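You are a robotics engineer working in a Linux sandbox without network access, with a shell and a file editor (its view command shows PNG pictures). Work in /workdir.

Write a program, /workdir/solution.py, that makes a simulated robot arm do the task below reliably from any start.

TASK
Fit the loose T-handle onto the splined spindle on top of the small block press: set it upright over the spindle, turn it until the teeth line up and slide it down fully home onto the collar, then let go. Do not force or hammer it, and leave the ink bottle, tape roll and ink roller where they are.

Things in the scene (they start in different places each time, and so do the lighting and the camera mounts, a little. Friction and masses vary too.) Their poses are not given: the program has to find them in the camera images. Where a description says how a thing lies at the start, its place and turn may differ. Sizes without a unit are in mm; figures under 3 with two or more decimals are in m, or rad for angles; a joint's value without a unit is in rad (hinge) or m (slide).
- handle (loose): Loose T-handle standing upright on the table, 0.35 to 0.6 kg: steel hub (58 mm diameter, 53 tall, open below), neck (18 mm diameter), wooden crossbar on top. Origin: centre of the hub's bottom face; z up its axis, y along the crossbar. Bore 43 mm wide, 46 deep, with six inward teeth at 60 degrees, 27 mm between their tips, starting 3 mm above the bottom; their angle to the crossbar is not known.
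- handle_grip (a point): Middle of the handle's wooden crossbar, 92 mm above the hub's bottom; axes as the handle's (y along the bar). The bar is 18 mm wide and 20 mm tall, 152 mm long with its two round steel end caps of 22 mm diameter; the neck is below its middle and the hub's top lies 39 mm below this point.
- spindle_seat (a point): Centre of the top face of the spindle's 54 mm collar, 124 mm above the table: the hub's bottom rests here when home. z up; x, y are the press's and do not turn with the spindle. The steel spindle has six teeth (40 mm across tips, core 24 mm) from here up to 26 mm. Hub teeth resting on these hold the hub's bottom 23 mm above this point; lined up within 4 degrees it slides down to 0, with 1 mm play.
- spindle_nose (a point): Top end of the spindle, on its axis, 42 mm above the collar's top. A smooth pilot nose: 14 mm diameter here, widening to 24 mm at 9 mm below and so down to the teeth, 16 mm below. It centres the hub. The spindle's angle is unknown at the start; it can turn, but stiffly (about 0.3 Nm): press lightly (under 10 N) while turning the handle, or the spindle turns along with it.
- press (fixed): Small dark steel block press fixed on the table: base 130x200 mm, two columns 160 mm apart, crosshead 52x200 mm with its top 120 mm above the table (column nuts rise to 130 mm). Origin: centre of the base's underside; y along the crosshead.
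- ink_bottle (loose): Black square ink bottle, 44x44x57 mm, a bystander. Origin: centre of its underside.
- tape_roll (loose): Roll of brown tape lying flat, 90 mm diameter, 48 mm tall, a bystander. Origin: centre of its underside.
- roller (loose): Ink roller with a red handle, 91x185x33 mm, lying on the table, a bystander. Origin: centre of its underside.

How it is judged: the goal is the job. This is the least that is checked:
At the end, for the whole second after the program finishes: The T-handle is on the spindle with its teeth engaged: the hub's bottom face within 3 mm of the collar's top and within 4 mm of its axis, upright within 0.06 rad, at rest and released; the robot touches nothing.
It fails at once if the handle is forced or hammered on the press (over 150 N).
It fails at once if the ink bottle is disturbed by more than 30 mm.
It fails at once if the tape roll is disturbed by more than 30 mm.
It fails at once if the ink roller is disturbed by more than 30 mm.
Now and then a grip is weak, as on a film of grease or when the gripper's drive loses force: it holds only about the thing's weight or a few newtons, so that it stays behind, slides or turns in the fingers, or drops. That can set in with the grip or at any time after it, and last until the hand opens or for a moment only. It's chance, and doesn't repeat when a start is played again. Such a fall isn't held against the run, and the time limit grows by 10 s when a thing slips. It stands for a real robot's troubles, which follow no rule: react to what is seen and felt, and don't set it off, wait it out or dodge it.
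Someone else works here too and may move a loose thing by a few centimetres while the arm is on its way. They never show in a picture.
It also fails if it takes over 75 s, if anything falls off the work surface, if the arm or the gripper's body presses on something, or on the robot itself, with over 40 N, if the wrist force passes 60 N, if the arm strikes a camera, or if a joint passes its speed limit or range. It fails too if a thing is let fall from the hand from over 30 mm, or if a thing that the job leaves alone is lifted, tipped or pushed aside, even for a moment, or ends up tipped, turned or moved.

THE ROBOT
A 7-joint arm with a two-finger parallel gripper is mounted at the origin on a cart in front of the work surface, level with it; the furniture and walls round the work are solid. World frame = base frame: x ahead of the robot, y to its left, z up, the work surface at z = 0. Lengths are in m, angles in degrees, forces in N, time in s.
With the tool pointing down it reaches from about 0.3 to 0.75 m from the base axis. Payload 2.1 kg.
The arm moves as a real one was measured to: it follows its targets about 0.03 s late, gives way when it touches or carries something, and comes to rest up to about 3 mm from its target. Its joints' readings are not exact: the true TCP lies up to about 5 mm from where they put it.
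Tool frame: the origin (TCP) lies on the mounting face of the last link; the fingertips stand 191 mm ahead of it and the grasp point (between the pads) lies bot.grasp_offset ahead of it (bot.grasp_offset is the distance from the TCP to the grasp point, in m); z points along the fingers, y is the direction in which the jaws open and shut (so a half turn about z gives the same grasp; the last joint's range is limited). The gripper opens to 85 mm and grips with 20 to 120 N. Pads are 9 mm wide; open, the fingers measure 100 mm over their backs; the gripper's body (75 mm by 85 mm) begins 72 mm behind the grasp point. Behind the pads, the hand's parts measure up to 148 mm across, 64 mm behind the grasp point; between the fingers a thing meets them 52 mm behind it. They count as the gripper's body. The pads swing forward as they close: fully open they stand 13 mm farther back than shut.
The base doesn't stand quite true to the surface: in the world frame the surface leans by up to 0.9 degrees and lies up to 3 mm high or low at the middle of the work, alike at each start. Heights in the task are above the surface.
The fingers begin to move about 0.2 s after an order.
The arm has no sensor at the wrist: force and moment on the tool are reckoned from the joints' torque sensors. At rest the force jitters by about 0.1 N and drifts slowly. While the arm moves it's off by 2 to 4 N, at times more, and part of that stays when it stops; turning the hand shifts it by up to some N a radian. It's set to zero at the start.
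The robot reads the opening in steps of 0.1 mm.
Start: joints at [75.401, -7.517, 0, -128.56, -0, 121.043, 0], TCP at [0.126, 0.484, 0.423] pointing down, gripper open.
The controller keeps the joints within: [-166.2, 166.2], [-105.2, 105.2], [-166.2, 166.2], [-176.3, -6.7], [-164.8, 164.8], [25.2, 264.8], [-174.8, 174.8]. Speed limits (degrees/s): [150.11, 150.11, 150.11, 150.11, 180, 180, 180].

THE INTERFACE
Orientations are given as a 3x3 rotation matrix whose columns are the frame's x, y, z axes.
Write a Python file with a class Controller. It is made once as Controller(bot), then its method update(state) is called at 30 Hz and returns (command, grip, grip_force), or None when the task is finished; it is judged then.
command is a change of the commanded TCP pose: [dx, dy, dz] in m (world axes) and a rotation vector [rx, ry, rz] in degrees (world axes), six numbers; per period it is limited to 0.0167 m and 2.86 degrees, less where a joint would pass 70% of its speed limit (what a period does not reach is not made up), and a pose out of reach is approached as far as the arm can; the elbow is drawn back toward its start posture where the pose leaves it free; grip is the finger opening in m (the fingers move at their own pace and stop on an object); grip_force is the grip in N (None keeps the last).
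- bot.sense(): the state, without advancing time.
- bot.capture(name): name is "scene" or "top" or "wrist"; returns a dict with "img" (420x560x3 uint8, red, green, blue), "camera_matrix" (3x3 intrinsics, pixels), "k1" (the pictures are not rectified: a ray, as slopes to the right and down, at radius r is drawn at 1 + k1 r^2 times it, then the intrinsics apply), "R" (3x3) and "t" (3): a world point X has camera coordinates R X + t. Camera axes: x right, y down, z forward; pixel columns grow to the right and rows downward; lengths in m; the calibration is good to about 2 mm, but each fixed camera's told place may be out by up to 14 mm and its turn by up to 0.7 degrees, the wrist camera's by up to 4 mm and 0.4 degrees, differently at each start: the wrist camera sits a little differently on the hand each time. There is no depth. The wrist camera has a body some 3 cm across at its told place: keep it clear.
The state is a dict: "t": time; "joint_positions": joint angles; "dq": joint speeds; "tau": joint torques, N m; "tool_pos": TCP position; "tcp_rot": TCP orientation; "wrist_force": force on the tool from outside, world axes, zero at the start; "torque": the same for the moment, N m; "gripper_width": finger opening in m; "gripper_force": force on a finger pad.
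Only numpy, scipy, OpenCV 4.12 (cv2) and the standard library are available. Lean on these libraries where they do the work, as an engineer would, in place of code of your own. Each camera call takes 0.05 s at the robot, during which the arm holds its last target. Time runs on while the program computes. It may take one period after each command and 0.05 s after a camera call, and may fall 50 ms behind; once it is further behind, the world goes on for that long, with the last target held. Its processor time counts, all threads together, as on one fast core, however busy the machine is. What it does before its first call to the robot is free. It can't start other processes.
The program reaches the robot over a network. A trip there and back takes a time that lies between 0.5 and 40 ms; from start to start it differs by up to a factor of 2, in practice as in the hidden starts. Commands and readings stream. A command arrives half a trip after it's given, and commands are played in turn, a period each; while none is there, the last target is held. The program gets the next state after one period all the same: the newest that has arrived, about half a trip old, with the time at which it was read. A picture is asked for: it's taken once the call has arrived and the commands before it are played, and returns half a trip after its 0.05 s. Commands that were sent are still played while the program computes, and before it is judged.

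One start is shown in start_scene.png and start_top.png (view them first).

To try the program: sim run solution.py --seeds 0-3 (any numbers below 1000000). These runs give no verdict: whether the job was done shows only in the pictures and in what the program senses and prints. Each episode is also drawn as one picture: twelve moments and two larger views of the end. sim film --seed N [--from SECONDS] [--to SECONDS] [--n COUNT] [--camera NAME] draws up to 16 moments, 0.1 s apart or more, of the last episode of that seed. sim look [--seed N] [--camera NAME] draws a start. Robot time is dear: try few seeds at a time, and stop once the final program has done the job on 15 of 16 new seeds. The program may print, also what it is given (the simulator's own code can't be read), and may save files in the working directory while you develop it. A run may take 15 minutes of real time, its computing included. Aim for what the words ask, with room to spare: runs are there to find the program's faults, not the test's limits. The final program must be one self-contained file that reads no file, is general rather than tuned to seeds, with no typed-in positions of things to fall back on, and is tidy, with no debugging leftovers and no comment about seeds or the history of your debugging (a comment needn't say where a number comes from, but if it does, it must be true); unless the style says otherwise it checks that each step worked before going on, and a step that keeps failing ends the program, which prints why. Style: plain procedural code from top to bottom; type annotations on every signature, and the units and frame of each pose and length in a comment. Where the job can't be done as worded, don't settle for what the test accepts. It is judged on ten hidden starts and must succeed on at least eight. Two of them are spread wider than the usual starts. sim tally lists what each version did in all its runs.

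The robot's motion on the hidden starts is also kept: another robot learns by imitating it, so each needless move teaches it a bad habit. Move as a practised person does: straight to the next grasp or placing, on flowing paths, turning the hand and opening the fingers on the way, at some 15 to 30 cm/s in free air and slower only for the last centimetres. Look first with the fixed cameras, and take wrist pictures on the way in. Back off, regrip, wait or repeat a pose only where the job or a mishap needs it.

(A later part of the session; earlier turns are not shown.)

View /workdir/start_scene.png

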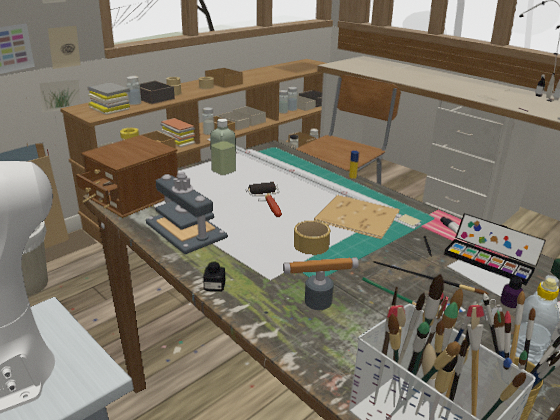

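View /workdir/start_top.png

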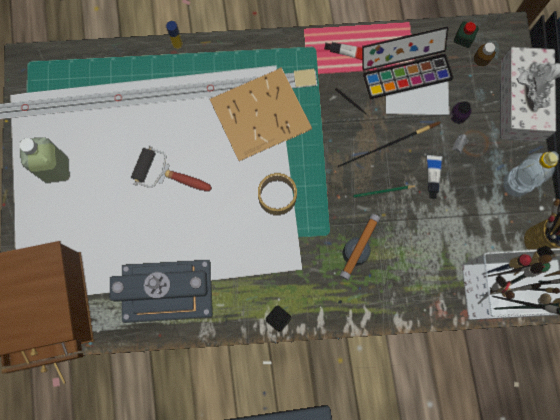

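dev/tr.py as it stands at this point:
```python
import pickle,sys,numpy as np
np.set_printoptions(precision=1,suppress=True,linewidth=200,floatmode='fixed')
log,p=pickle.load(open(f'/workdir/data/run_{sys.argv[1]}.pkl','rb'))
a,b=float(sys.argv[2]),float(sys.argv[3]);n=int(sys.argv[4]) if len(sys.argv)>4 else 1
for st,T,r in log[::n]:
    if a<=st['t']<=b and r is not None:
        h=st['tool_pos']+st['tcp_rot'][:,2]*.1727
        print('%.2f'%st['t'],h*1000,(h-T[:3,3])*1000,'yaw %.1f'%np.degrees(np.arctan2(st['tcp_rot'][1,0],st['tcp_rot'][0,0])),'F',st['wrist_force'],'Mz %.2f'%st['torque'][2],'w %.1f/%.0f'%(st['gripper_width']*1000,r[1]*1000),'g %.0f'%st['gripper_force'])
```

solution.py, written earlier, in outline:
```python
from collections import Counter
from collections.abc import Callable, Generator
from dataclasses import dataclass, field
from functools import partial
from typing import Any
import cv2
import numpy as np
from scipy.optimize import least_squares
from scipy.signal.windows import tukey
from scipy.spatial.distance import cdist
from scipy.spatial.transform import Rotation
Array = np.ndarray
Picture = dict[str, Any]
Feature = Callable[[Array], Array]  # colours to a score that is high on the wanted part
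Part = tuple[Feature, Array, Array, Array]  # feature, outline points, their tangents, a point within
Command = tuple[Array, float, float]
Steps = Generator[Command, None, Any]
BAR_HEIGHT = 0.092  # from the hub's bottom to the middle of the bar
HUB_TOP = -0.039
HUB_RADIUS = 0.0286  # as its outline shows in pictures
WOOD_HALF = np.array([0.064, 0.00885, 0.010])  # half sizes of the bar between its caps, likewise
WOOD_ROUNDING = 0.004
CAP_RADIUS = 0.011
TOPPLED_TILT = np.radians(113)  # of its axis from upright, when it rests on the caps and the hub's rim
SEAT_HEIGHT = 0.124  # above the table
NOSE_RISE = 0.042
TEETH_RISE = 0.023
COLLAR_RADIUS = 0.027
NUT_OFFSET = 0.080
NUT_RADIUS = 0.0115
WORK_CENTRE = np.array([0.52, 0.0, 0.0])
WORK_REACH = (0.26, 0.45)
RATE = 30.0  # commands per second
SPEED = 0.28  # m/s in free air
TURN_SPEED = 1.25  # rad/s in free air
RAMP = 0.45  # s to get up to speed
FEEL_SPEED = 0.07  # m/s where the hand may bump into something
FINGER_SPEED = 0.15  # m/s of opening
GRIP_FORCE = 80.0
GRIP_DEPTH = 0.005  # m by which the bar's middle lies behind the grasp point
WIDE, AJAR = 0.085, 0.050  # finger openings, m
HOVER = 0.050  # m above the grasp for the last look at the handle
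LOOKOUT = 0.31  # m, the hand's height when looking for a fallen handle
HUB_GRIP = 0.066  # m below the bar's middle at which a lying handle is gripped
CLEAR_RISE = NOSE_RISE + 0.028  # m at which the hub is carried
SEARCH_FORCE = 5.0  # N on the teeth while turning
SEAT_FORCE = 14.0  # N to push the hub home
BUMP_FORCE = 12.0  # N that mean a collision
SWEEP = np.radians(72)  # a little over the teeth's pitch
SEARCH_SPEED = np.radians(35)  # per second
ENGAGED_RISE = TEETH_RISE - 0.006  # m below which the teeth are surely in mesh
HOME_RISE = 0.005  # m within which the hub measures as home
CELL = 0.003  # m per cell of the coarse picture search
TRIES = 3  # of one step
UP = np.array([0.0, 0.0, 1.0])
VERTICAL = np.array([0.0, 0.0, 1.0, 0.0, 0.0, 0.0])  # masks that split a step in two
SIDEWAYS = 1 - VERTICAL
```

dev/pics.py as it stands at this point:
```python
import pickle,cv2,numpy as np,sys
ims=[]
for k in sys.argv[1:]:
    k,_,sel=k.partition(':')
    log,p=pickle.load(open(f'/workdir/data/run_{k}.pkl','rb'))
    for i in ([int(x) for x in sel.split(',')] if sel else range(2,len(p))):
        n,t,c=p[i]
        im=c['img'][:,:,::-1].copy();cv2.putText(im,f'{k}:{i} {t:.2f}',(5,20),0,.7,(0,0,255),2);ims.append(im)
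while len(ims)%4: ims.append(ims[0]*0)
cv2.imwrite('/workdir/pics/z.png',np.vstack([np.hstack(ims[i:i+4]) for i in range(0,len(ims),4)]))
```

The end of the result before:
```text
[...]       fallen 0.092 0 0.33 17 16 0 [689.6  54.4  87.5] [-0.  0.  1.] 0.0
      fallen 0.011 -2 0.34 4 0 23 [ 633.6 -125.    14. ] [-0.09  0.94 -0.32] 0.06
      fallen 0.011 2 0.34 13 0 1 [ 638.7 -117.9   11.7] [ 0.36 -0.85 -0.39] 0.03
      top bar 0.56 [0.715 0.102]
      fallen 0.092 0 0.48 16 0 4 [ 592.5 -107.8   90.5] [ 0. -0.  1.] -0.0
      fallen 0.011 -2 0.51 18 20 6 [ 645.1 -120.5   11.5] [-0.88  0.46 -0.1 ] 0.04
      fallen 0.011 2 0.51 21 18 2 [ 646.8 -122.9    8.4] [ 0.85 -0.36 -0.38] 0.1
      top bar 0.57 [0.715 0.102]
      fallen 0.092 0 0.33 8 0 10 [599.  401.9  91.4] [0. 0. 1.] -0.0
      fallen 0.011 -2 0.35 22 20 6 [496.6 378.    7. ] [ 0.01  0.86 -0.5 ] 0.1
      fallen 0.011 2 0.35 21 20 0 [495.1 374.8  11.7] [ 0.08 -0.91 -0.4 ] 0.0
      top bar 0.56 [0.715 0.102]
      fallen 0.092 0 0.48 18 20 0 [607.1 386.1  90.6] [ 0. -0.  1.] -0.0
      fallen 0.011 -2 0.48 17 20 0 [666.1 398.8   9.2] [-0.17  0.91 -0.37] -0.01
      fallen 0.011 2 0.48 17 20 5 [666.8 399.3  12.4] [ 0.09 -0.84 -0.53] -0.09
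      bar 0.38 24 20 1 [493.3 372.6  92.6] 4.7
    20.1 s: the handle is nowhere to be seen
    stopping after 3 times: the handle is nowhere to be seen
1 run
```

```bash
cd /workdir; python3 dev/pics.py 56162:5,6,7,9; sim film --seed 5 --from 10 --to 25 --n 16
```

View /workdir/pics/z.png

View /workdir/pics/part_5_0.png

```text
picture: /workdir/pics/part_1_5.png
```

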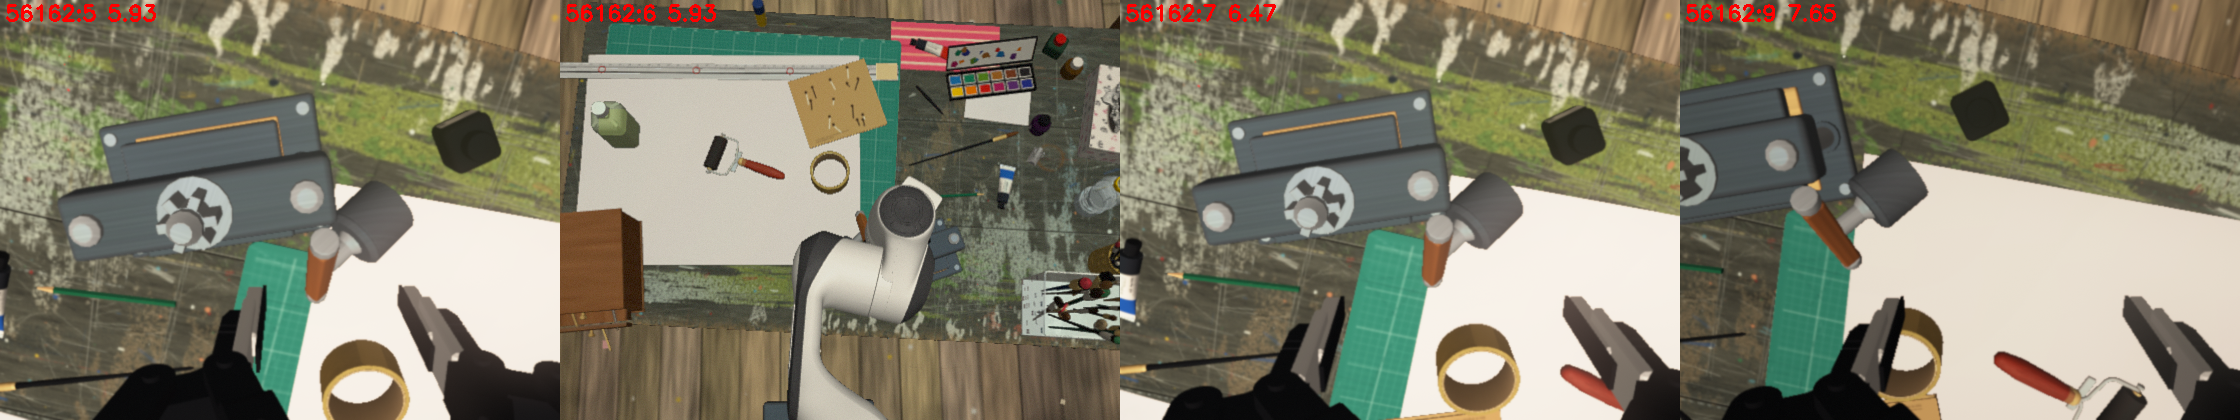

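```text
The path /workdir/pics/part_5_0.png does not exist. Please provide a valid path.
```

View /workdir/pics/part_1_5.png

```bash
cd /workdir; python3 dev/tr.py 58368 4.0 6.4 1;python3 dev/tr.py 58368 26.0 27.6 2;  python3 dev/tr.py 83533 3.0 4.0 1
```

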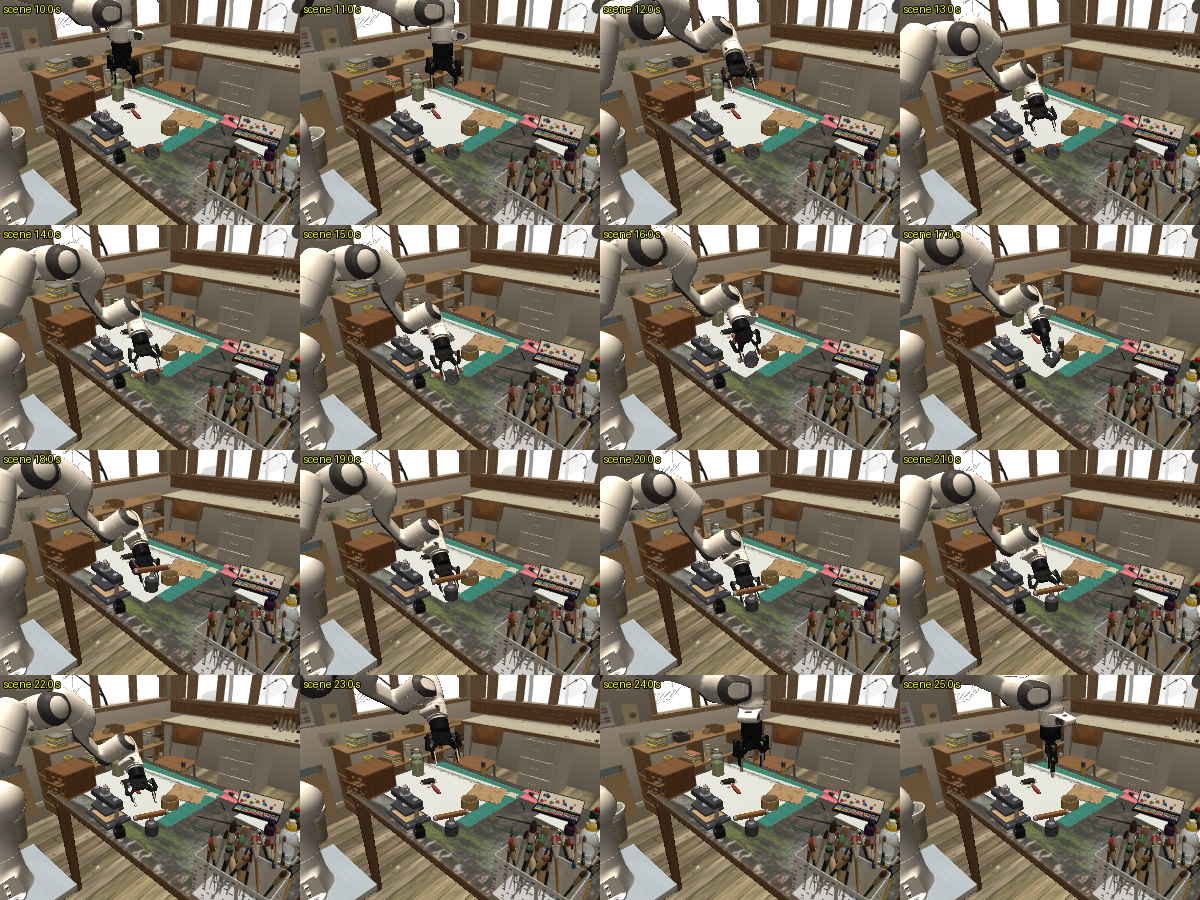

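```text
4.01 [ 551.9 -196.3  140.2] [ 0.4 -0.7  5.9] yaw 15.1 F [ 2.4 -2.8  1.4] Mz 0.02 w 85.0/85 g 0
4.04 [ 551.6 -196.0  139.4] [-0.0 -0.3  8.0] yaw 15.2 F [ 2.9 -2.6  2.1] Mz -0.03 w 85.0/85 g 0
4.08 [ 551.2 -195.4  138.0] [-0.4  0.3 10.1] yaw 15.2 F [ 2.6 -1.8  1.9] Mz -0.09 w 85.0/85 g 0
4.11 [ 551.0 -194.8  135.9] [-0.7  0.9 12.2] yaw 15.3 F [ 2.6 -2.1  2.5] Mz -0.00 w 85.0/0 g 0
4.14 [ 550.9 -194.5  133.1] [-0.7  1.3 13.9] yaw 15.3 F [ 2.8 -2.1  1.7] Mz -0.01 w 85.0/0 g 0
4.17 [ 550.9 -194.5  129.5] [-0.8  1.2 15.0] yaw 15.3 F [ 2.5 -1.5  2.7] Mz -0.05 w 85.0/0 g 0
4.21 [ 550.7 -194.8  124.9] [-0.9  1.0 15.2] yaw 15.3 F [ 3.0 -1.7  1.7] Mz -0.09 w 85.0/0 g 0
4.24 [ 550.5 -195.1  119.7] [-1.1  0.6 14.5] yaw 15.3 F [ 3.1 -1.4  1.5] Mz -0.17 w 85.0/0 g 0
4.28 [ 550.3 -195.4  114.0] [-1.3  0.3 13.0] yaw 15.2 F [ 1.9 -1.2  1.3] Mz -0.07 w 85.0/0 g 0
4.31 [ 550.2 -195.6  108.3] [-1.4  0.2 10.8] yaw 15.2 F [ 2.6 -1.6  0.8] Mz -0.12 w 85.0/0 g 0
4.34 [ 550.3 -195.7  102.8] [-1.3  0.1  8.2] yaw 15.2 F [ 3.2 -0.9  1.3] Mz -0.27 w 84.4/0 g 0
4.38 [ 550.5 -195.7   97.9] [-1.2  0.0  5.5] yaw 15.2 F [ 3.0 -1.6  0.3] Mz -0.18 w 80.3/0 g 0
4.41 [ 550.7 -195.7   93.8] [-0.9 -0.0  3.0] yaw 15.2 F [ 3.8 -1.3  0.7] Mz -0.27 w 75.3/0 g 0
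4.44 [ 550.9 -195.7   90.7] [-0.7 -0.0  0.8] yaw 15.2 F [ 3.5 -0.8  0.3] Mz -0.32 w 70.3/0 g 0
4.47 [ 551.2 -195.7   88.7] [-0.4  0.0 -0.8] yaw 15.2 F [ 3.3 -0.1  0.6] Mz -0.41 w 65.3/0 g 0
4.51 [ 551.4 -195.6   87.7] [-0.2  0.1 -1.7] yaw 15.2 F [ 3.4 -0.3  0.6] Mz -0.38 w 60.3/0 g 0
4.54 [ 551.6 -195.4   87.5] [ 0.0  0.3 -1.9] yaw 15.2 F [ 3.6 -0.6  1.4] Mz -0.30 w 55.3/0 g 0
4.58 [ 551.9 -195.3   87.8] [ 0.3  0.4 -1.6] yaw 15.2 F [ 3.3 -1.0  1.7] Mz -0.26 w 50.3/0 g 0
4.61 [ 552.1 -195.3   88.3] [ 0.5  0.4 -1.1] yaw 15.2 F [ 3.3 -1.5  1.3] Mz -0.20 w 45.3/0 g 0
4.64 [ 552.2 -195.4   88.8] [ 0.6  0.3 -0.6] yaw 15.2 F [ 3.4 -1.4  1.5] Mz -0.23 w 40.4/0 g 0
4.67 [ 552.3 -195.6   89.2] [ 0.7  0.2 -0.2] yaw 15.3 F [ 3.7 -1.3  1.6] Mz -0.29 w 35.4/0 g 0
4.71 [ 552.4 -195.7   89.5] [0.8 0.1 0.0] yaw 15.3 F [ 3.7 -1.4  1.5] Mz -0.30 w 30.4/0 g 0
4.74 [ 552.3 -195.7   89.5] [0.7 0.0 0.0] yaw 15.3 F [ 3.9 -1.3  1.3] Mz -0.29 w 25.4/0 g 0
4.78 [ 552.2 -195.7   89.3] [ 0.6  0.0 -0.1] yaw 15.3 F [ 4.0 -3.9  3.4] Mz -0.30 w 20.4/0 g 1
4.81 [ 552.5 -195.9   89.6] [ 0.8 -0.2  0.2] yaw 15.3 F [ 3.7 -1.8  1.6] Mz -0.29 w 16.1/0 g 62
4.84 [ 552.6 -195.7   89.9] [1.0 0.1 0.5] yaw 15.3 F [ 4.1 -1.4 -1.3] Mz -0.26 w 15.6/0 g 79
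4.88 [ 552.5 -195.4   89.7] [0.9 0.4 0.1] yaw 15.3 F [ 3.3 -1.8  2.7] Mz -0.25 w 15.6/0 g 80
4.99 [ 552.5 -195.3   89.7] [ 0.8  0.4 -0.3] yaw 15.3 F [ 3.6 -1.3  1.8] Mz -0.18 w 15.6/0 g 80
5.03 [ 552.5 -195.3   89.7] [ 0.9  0.4 -1.2] yaw 15.3 F [ 3.6 -1.3  2.1] Mz -0.24 w 15.6/0 g 79
5.06 [ 552.4 -195.3   89.7] [ 0.8  0.4 -2.8] yaw 15.3 F [ 3.5 -1.0 -0.4] Mz -0.27 w 16.6/0 g 40
5.09 [ 552.4 -195.2   89.6] [ 0.8  0.5 -4.6] yaw 15.3 F [ 3.7 -1.0  0.3] Mz -0.25 w 17.5/0 g 16
5.12 [ 552.4 -195.2   89.8] [ 0.8  0.5 -5.9] yaw 15.3 F [ 3.5 -1.0 -1.0] Mz -0.25 w 17.6/0 g 12
5.16 [ 552.5 -195.3   90.4] [ 0.9  0.4 -5.9] yaw 15.3 F [ 3.3 -1.0 -0.8] Mz -0.22 w 17.7/0 g 12
5.19 [ 552.6 -195.3   91.6] [ 1.0  0.4 -4.3] yaw 15.3 F [ 3.0 -0.5 -0.6] Mz -0.26 w 17.7/0 g 11
5.22 [ 552.6 -195.3   93.2] [ 1.0  0.4 -1.0] yaw 15.3 F [ 2.9 -0.8  0.1] Mz -0.22 w 17.7/0 g 11
5.26 [ 552.5 -195.2   94.9] [0.9 0.5 2.3] yaw 15.3 F [ 3.4 -0.7  0.3] Mz -0.30 w 17.7/0 g 10
5.29 [ 552.4 -195.2   96.0] [0.8 0.6 4.9] yaw 15.3 F [ 3.1 -0.8  0.5] Mz -0.27 w 17.7/0 g 10
5.33 [ 552.4 -195.1   96.1] [0.7 0.6 6.0] yaw 15.3 F [ 4.2 -1.0  2.0] Mz -0.32 w 17.7/0 g 10
5.36 [ 552.1 -195.1   95.4] [0.5 0.6 5.8] yaw 15.3 F [ 4.4 -1.8  2.0] Mz -0.33 w 17.7/0 g 10
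5.39 [ 551.8 -195.2   94.0] [0.2 0.5 4.6] yaw 15.3 F [ 4.1 -0.9  1.5] Mz -0.38 w 17.7/0 g 10
5.42 [ 551.6 -195.3   92.4] [-0.0  0.5  2.9] yaw 15.3 F [ 3.7 -1.1  1.0] Mz -0.35 w 17.7/85 g 11
5.46 [ 551.5 -195.3   90.7] [-0.1  0.4  1.3] yaw 15.3 F [ 3.9 -1.6  0.3] Mz -0.26 w 17.7/85 g 11
5.49 [ 551.6 -195.3   89.4] [-0.0  0.4  0.0] yaw 15.3 F [ 4.0 -2.4  0.1] Mz -0.16 w 17.7/85 g 12
5.53 [ 551.7 -195.3   88.8] [ 0.1  0.4 -0.7] yaw 15.3 F [ 3.5 -2.5  0.4] Mz -0.10 w 17.7/85 g 12
5.56 [ 551.8 -195.3   88.6] [ 0.2  0.5 -0.8] yaw 15.3 F [ 3.9 -2.6 -0.6] Mz -0.13 w 17.7/85 g 12
5.59 [ 551.8 -195.3   88.6] [ 0.2  0.5 -0.8] yaw 15.3 F [ 4.0 -2.6 -0.3] Mz -0.12 w 17.7/85 g 12
5.62 [ 551.8 -195.2   88.6] [ 0.2  0.5 -0.8] yaw 15.3 F [ 4.1 -2.7 -0.6] Mz -0.11 w 17.7/85 g 12
5.66 [ 551.8 -195.3   88.6] [ 0.2  0.5 -0.8] yaw 15.3 F [ 4.1 -2.5 -0.2] Mz -0.11 w 18.1/85 g 1
5.69 [ 551.8 -195.2   88.6] [ 0.2  0.5 -0.8] yaw 15.3 F [ 4.1 -2.7 -0.2] Mz -0.13 w 22.4/85 g 0
5.72 [ 551.8 -195.2   88.7] [ 0.2  0.5 -0.7] yaw 15.3 F [ 4.2 -2.7 -0.1] Mz -0.13 w 27.4/85 g 0
5.76 [ 551.8 -195.3   88.8] [ 0.2  0.5 -0.6] yaw 15.3 F [ 4.2 -2.9 -0.1] Mz -0.12 w 32.3/85 g 0
5.79 [ 551.8 -195.3   88.9] [ 0.2  0.4 -0.6] yaw 15.3 F [ 4.1 -2.9 -0.1] Mz -0.09 w 37.3/85 g 0
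5.83 [ 551.8 -195.3   88.9] [ 0.2  0.4 -0.5] yaw 15.3 F [ 4.0 -2.8  0.1] Mz -0.08 w 42.3/85 g 0
5.86 [ 551.8 -195.3   88.9] [ 0.2  0.4 -0.5] yaw 15.3 F [ 4.0 -2.9  0.2] Mz -0.08 w 47.3/85 g 0
5.89 [ 551.8 -195.3   88.9] [ 0.2  0.4 -0.5] yaw 15.3 F [ 4.1 -2.9  0.1] Mz -0.10 w 52.3/85 g 0
6.01 [ 551.7 -195.3   88.8] [ 0.2  0.2 -0.6] yaw 15.3 F [ 4.1 -2.5  0.1] Mz -0.15 w 69.8/85 g 0
6.04 [ 551.7 -195.3   88.8] [ 0.2 -0.1 -0.6] yaw 15.3 F [ 4.2 -2.7  0.1] Mz -0.19 w 74.8/85 g 0
6.08 [ 551.8 -195.2   88.8] [ 0.3 -0.4 -0.6] yaw 15.3 F [ 4.2 -2.8  0.2] Mz -0.15 w 79.9/85 g 0
6.11 [ 551.8 -195.0   88.8] [ 0.4 -0.6 -0.7] yaw 15.3 F [ 4.0 -2.9  0.1] Mz -0.13 w 84.1/85 g 0
6.14 [ 552.0 -194.8   88.9] [ 0.6 -0.8 -0.6] yaw 15.3 F [ 4.0 -2.7 -0.1] Mz -0.10 w 85.0/85 g 0
6.17 [ 552.1 -194.4   89.0] [ 0.8 -0.7 -0.6] yaw 15.3 F [ 3.7 -2.9 -0.1] Mz -0.07 w 85.0/85 g 0
6.21 [ 552.3 -194.0   89.1] [ 1.0 -0.5 -0.6] yaw 15.3 F [ 3.6 -2.8 -0.2] Mz -0.06 w 85.0/0 g 0
6.24 [ 552.4 -193.6   89.2] [ 1.1 -0.1 -0.5] yaw 15.3 F [ 3.9 -2.7 -0.3] Mz -0.10 w 85.0/0 g 0
6.28 [ 552.4 -193.2   89.3] [ 1.1  0.3 -0.5] yaw 15.3 F [ 3.8 -2.6 -0.7] Mz -0.06 w 85.0/0 g 0
6.31 [ 552.3 -192.9   89.3] [ 1.1  0.6 -0.5] yaw 15.3 F [ 3.8 -2.6 -0.6] Mz -0.04 w 85.0/0 g 0
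6.34 [ 552.3 -192.8   89.4] [ 1.0  0.8 -0.5] yaw 15.3 F [ 3.6 -2.4 -0.4] Mz -0.08 w 85.0/0 g 0
6.38 [ 552.2 -192.8   89.4] [ 0.9  0.8 -0.5] yaw 15.3 F [ 3.6 -2.5 -0.4] Mz -0.06 w 85.0/0 g 0
26.05 [ 517.6 -152.0  129.5] [-1.4  0.4 14.7] yaw -28.2 F [ 3.8 -2.4  2.3] Mz -0.75 w 85.0/0 g 0
26.12 [ 517.6 -152.1  119.8] [-1.4  0.3 14.3] yaw -28.2 F [ 4.4 -3.2  1.2] Mz -0.83 w 85.0/0 g 0
26.18 [ 517.6 -152.1  108.6] [-1.4  0.3 10.8] yaw -28.2 F [ 3.7 -2.9  1.4] Mz -0.69 w 85.0/0 g 0
26.25 [ 517.8 -152.2   98.3] [-1.2  0.1  5.7] yaw -28.2 F [ 3.9 -2.6 -0.6] Mz -0.72 w 80.3/0 g 0
26.32 [ 518.2 -152.3   91.1] [-0.8  0.0  0.9] yaw -28.2 F [ 3.5 -2.7 -1.1] Mz -0.63 w 70.3/0 g 0
26.38 [ 518.6 -152.4   87.9] [-0.4 -0.0 -1.7] yaw -28.2 F [ 4.7 -1.9 -0.3] Mz -0.89 w 60.3/0 g 0
26.45 [ 518.9 -152.3   88.0] [-0.1  0.0 -1.6] yaw -28.2 F [ 4.5 -2.2  0.1] Mz -0.85 w 50.3/0 g 0
26.52 [ 519.4 -152.4   89.0] [ 0.4  0.0 -0.6] yaw -28.2 F [ 4.1 -1.5  0.8] Mz -0.81 w 40.4/0 g 0
26.58 [ 519.7 -152.3   89.6] [ 0.7  0.1 -0.0] yaw -28.2 F [ 4.3 -1.8  0.6] Mz -0.81 w 30.4/0 g 0
26.65 [ 519.6 -152.2   89.5] [ 0.6  0.1 -0.1] yaw -28.2 F [ 3.7 -2.2  0.8] Mz -0.80 w 20.4/0 g 0
26.72 [ 519.8 -152.1   90.0] [0.8 0.2 0.4] yaw -28.2 F [ 4.2 -2.0 -1.8] Mz -0.77 w 15.6/0 g 79
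26.87 [ 519.7 -151.9   89.8] [ 0.7  0.5 -0.3] yaw -28.2 F [ 4.0 -1.2  2.1] Mz -0.71 w 15.6/0 g 79
26.93 [ 519.7 -151.9   89.8] [ 0.7  0.5 -2.8] yaw -28.1 F [ 3.8 -1.2 -0.8] Mz -0.70 w 16.6/0 g 40
27.00 [ 519.6 -151.8   89.9] [ 0.6  0.5 -6.0] yaw -28.1 F [ 4.2 -1.8 -1.9] Mz -0.74 w 17.4/0 g 21
27.07 [ 519.5 -151.9   91.4] [ 0.5  0.5 -4.7] yaw -28.1 F [ 4.8 -2.3 -2.8] Mz -0.88 w 17.4/0 g 20
27.13 [ 519.4 -151.8   94.4] [0.4 0.5 1.7] yaw -28.1 F [ 5.2 -2.2 -1.2] Mz -0.98 w 17.4/0 g 18
27.20 [ 519.2 -151.8   95.6] [0.2 0.6 5.4] yaw -28.1 F [ 5.1 -1.8  1.5] Mz -0.88 w 17.4/0 g 18
27.27 [ 519.1 -151.5   94.2] [0.1 0.9 4.6] yaw -28.1 F [ 3.6 -2.2  2.4] Mz -0.62 w 17.4/0 g 18
27.33 [ 519.0 -151.4   91.6] [0.0 0.9 2.0] yaw -28.1 F [ 4.1 -2.2  2.4] Mz -0.72 w 17.4/85 g 20
27.40 [ 519.2 -151.5   89.9] [0.2 0.9 0.3] yaw -28.1 F [ 3.2 -2.3  2.4] Mz -0.59 w 17.4/85 g 21
27.47 [ 519.2 -151.5   89.7] [0.2 0.8 0.1] yaw -28.1 F [ 3.1 -2.0  2.3] Mz -0.61 w 17.4/85 g 21
27.53 [ 519.2 -151.5   89.7] [0.2 0.8 0.1] yaw -28.1 F [ 3.5 -2.2  0.6] Mz -0.60 w 17.9/85 g 6
27.60 [ 519.1 -151.7   89.6] [0.1 0.7 0.0] yaw -28.1 F [ 3.5 -2.5  0.8] Mz -0.62 w 27.0/85 g 0
3.02 [476.0 232.5 111.4] [-2.5 -1.0 11.2] yaw 114.3 F [-1.1  0.8 -0.4] Mz 0.00 w 85.0/0 g 0
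3.05 [475.7 231.9 106.9] [-2.8 -1.6 10.2] yaw 114.3 F [-1.9  0.2  0.0] Mz -0.10 w 85.0/0 g 0
3.08 [476.2 231.8 102.5] [-2.3 -1.7  8.6] yaw 114.3 F [-1.5  1.1 -0.7] Mz -0.13 w 83.6/0 g 0
3.12 [476.9 232.0  98.2] [-1.6 -1.5  6.4] yaw 114.3 F [ 0.1  1.4 -1.1] Mz -0.04 w 79.0/0 g 0
3.15 [477.6 232.4  94.2] [-0.9 -1.1  3.9] yaw 114.3 F [-0.1  2.2 -2.6] Mz -0.08 w 74.0/0 g 0
3.18 [478.1 232.8  90.8] [-0.4 -0.7  1.4] yaw 114.3 F [ 1.5  2.4 -2.8] Mz 0.05 w 69.1/0 g 0
3.22 [478.5 233.2  88.3] [-0.1 -0.3 -0.8] yaw 114.3 F [ 0.7  2.5 -2.9] Mz -0.04 w 64.1/0 g 0
3.25 [478.7 233.4  86.8] [ 0.1 -0.1 -2.1] yaw 114.3 F [ 0.1  2.7 -2.9] Mz -0.08 w 59.1/0 g 0
3.28 [478.8 233.6  86.3] [ 0.2  0.1 -2.6] yaw 114.3 F [-0.3  2.2 -3.0] Mz -0.08 w 54.1/0 g 0
3.32 [478.9 233.8  86.7] [ 0.4  0.3 -2.2] yaw 114.3 F [-0.8  2.0 -2.9] Mz -0.12 w 49.1/0 g 0
3.35 [479.3 234.0  87.4] [ 0.7  0.5 -1.5] yaw 114.2 F [-0.5  1.6 -2.7] Mz -0.09 w 44.1/0 g 0
3.38 [479.6 234.2  88.3] [ 1.1  0.7 -0.6] yaw 114.2 F [-0.6  0.8 -2.6] Mz -0.09 w 39.1/0 g 0
3.42 [479.8 234.4  89.0] [1.2 0.8 0.1] yaw 114.2 F [-0.2  1.0 -2.0] Mz -0.05 w 34.1/0 g 0
3.45 [479.7 234.4  89.3] [1.2 0.9 0.4] yaw 114.2 F [ 0.0  0.8 -2.3] Mz -0.04 w 29.1/0 g 0
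3.48 [479.6 234.3  89.4] [1.0 0.8 0.5] yaw 114.2 F [-0.1  0.7 -2.5] Mz -0.03 w 24.1/0 g 0
3.52 [479.5 234.3  89.3] [1.0 0.8 0.4] yaw 114.2 F [ 2.4  1.8 -1.1] Mz 0.01 w 19.1/0 g 1
3.55 [479.7 234.4  89.5] [1.2 0.9 0.6] yaw 114.3 F [1.5 0.8 0.2] Mz 0.01 w 15.4/0 g 81
3.58 [479.7 234.4  89.6] [1.1 0.9 0.7] yaw 114.3 F [ 1.1  1.4 -0.0] Mz 0.01 w 15.4/0 g 79
3.62 [479.7 234.5  89.6] [1.2 0.9 0.6] yaw 114.3 F [0.8 1.2 0.3] Mz 0.01 w 15.4/0 g 79
3.72 [479.8 234.4  89.6] [1.2 0.9 0.2] yaw 114.3 F [ 1.1  1.6 -1.2] Mz -0.01 w 15.4/0 g 78
3.75 [479.8 234.5  89.6] [ 1.2  0.9 -0.8] yaw 114.3 F [ 1.3  1.3 -4.0] Mz 0.01 w 15.8/0 g 64
3.78 [479.6 234.5  89.5] [ 1.1  0.9 -2.0] yaw 114.4 F [ 1.4  1.2 -3.6] Mz 0.02 w 17.0/0 g 30
3.82 [479.6 234.5  89.5] [ 1.1  1.0 -3.0] yaw 114.4 F [ 1.4  1.0 -4.2] Mz 0.03 w 17.2/0 g 23
3.85 [479.6 234.4  89.6] [ 1.1  0.9 -3.3] yaw 114.4 F [ 1.2  0.9 -4.9] Mz 0.05 w 17.3/0 g 21
3.88 [479.6 234.4  90.0] [ 1.0  0.9 -2.7] yaw 114.3 F [ 1.2  0.9 -5.0] Mz 0.06 w 17.3/0 g 21
3.92 [479.5 234.4  90.5] [ 1.0  0.8 -0.9] yaw 114.3 F [ 1.1  0.6 -4.6] Mz 0.05 w 17.3/0 g 21
3.95 [479.5 234.4  91.2] [1.0 0.8 0.9] yaw 114.3 F [ 0.7  1.0 -3.8] Mz 0.02 w 17.3/0 g 20
3.98 [479.5 234.4  91.5] [0.9 0.9 2.1] yaw 114.3 F [ 0.9  1.3 -3.6] Mz 0.02 w 17.3/0 g 20
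```

```bash
cd /workdir; cat > dev/sp.py <<'E'
import pickle,sys,numpy as np,cv2
rows=[]
for k in sys.argv[1:]:
    log,p=pickle.load(open(f'/workdir/data/run_{k}.pkl','rb'))
    t=np.array([l[0]['t'] for l in log]);h=np.array([l[0]['tool_pos'] for l in log]);w=np.array([l[0]['gripper_width'] for l in log]);f=np.array([l[0]['wrist_force'][2] for l in log])
    yaw=np.unwrap([np.arctan2(l[0]['tcp_rot'][1,0],l[0]['tcp_rot'][0,0]) for l in log])
    v=np.linalg.norm(np.diff(h,axis=0),axis=1)/np.diff(t);im=np.full((300,1500,3),255,np.uint8)
    def pl(t,y,c): cv2.polylines(im,[np.c_[t*120,290-y].astype(np.int32)],False,c,1,cv2.LINE_AA)
    for s in (.1,.2,.3): pl(np.array([0,13]),np.array([s,s])*800,(210,210,210))
    for s in range(13): cv2.putText(im,str(s),(s*120,298),0,.4,(0,0,0))
    for n,tt,_ in p: pl(np.array([tt,tt]),np.array([0,290]),(200,200,255))
    pl(t[1:],v*800,(0,0,0));pl(t,(h[:,2]-.2)*1000,(255,0,0));pl(t,w*1000,(0,160,0));pl(t[1:],abs(np.diff(yaw))/np.diff(t)*80,(0,140,255));rows.append(im)
cv2.imwrite('/workdir/pics/z.png',np.vstack(rows))
E
python3 dev/sp.py 98753 12110 18185 97019
```

View /workdir/pics/z.png

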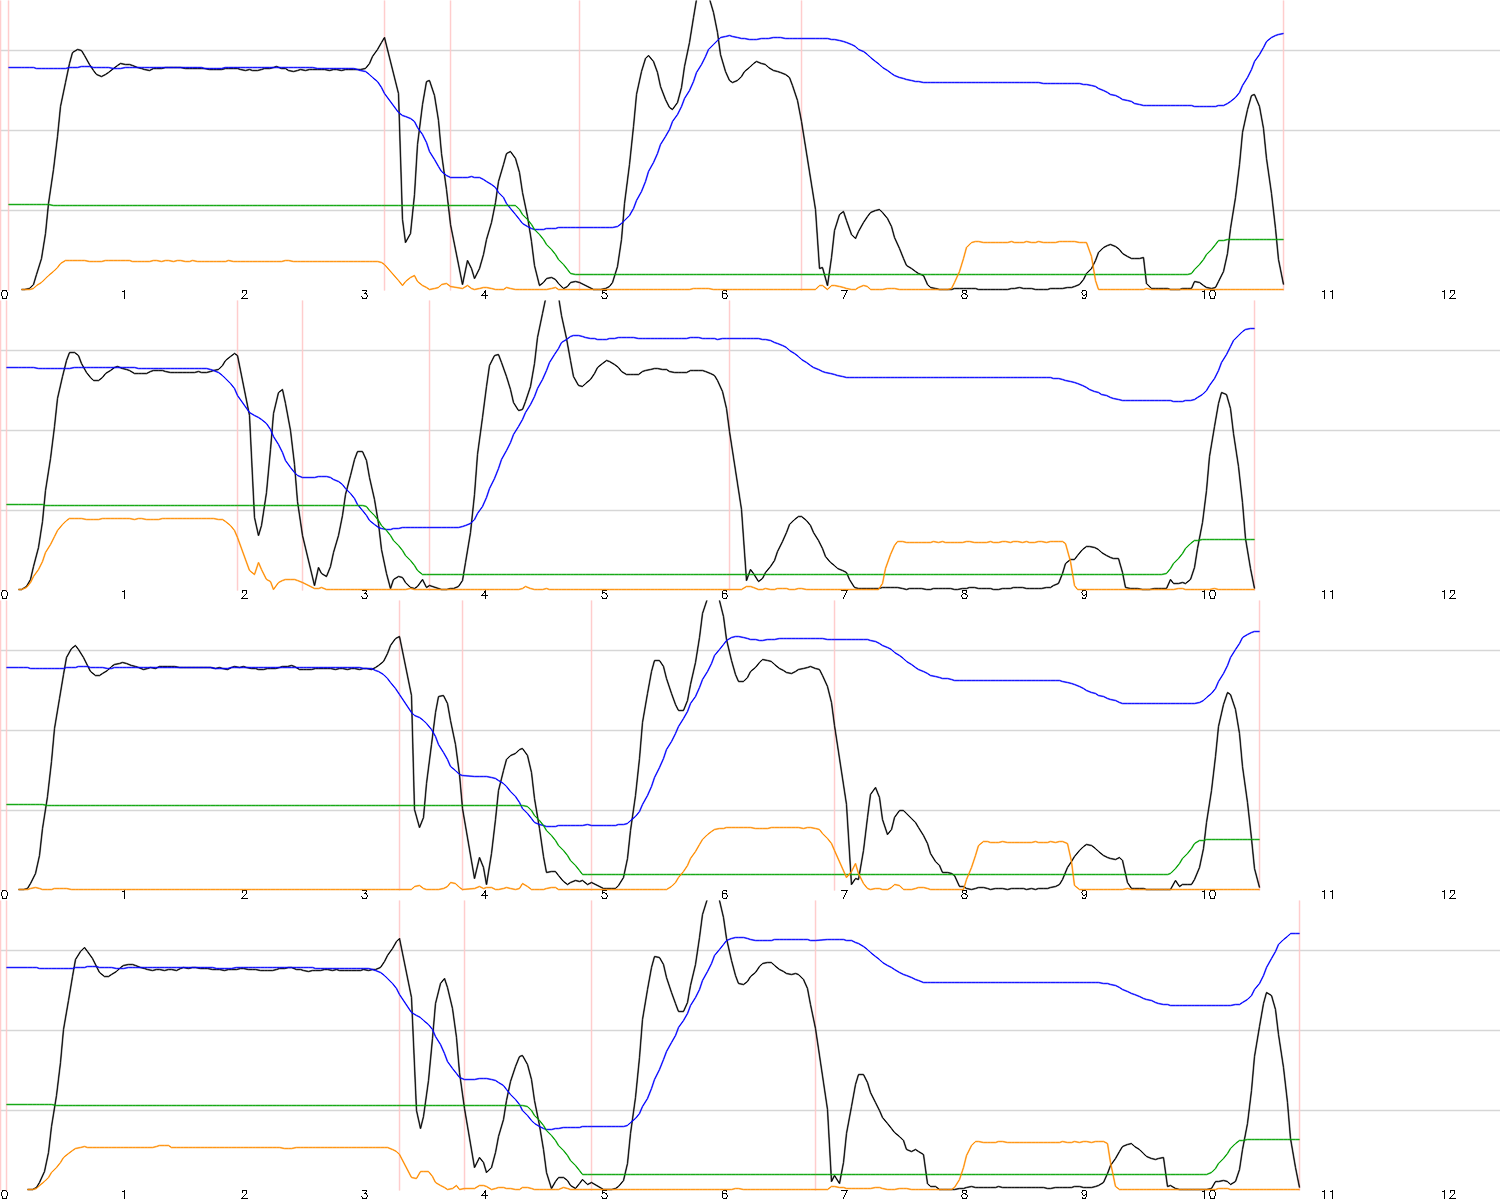

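```bash
cd /workdir; cat > dev/box.py <<'E'
import pickle,cv2,numpy as np,sys
sys.path.insert(0,'/workdir');import solution as S
c=pickle.load(open('data/cap_6.pkl','rb'))
ims=[]
for n,(x0,y0) in (('scene',(40,110)),('top',(0,190))):
    cam=c[n];im=cv2.resize(cam['img'][y0:y0+170,x0:x0+170,::-1],None,fx=5,fy=5,interpolation=cv2.INTER_CUBIC);ims.append(im)
cv2.imwrite('pics/z.png',np.hstack(ims))
E
python3 dev/box.py; python3 dev/pics.py 12110:2,3,4,5; cp pics/z.png pics/y.png; python3 dev/box.py
```

View /workdir/pics/z.png

View /workdir/pics/y.png

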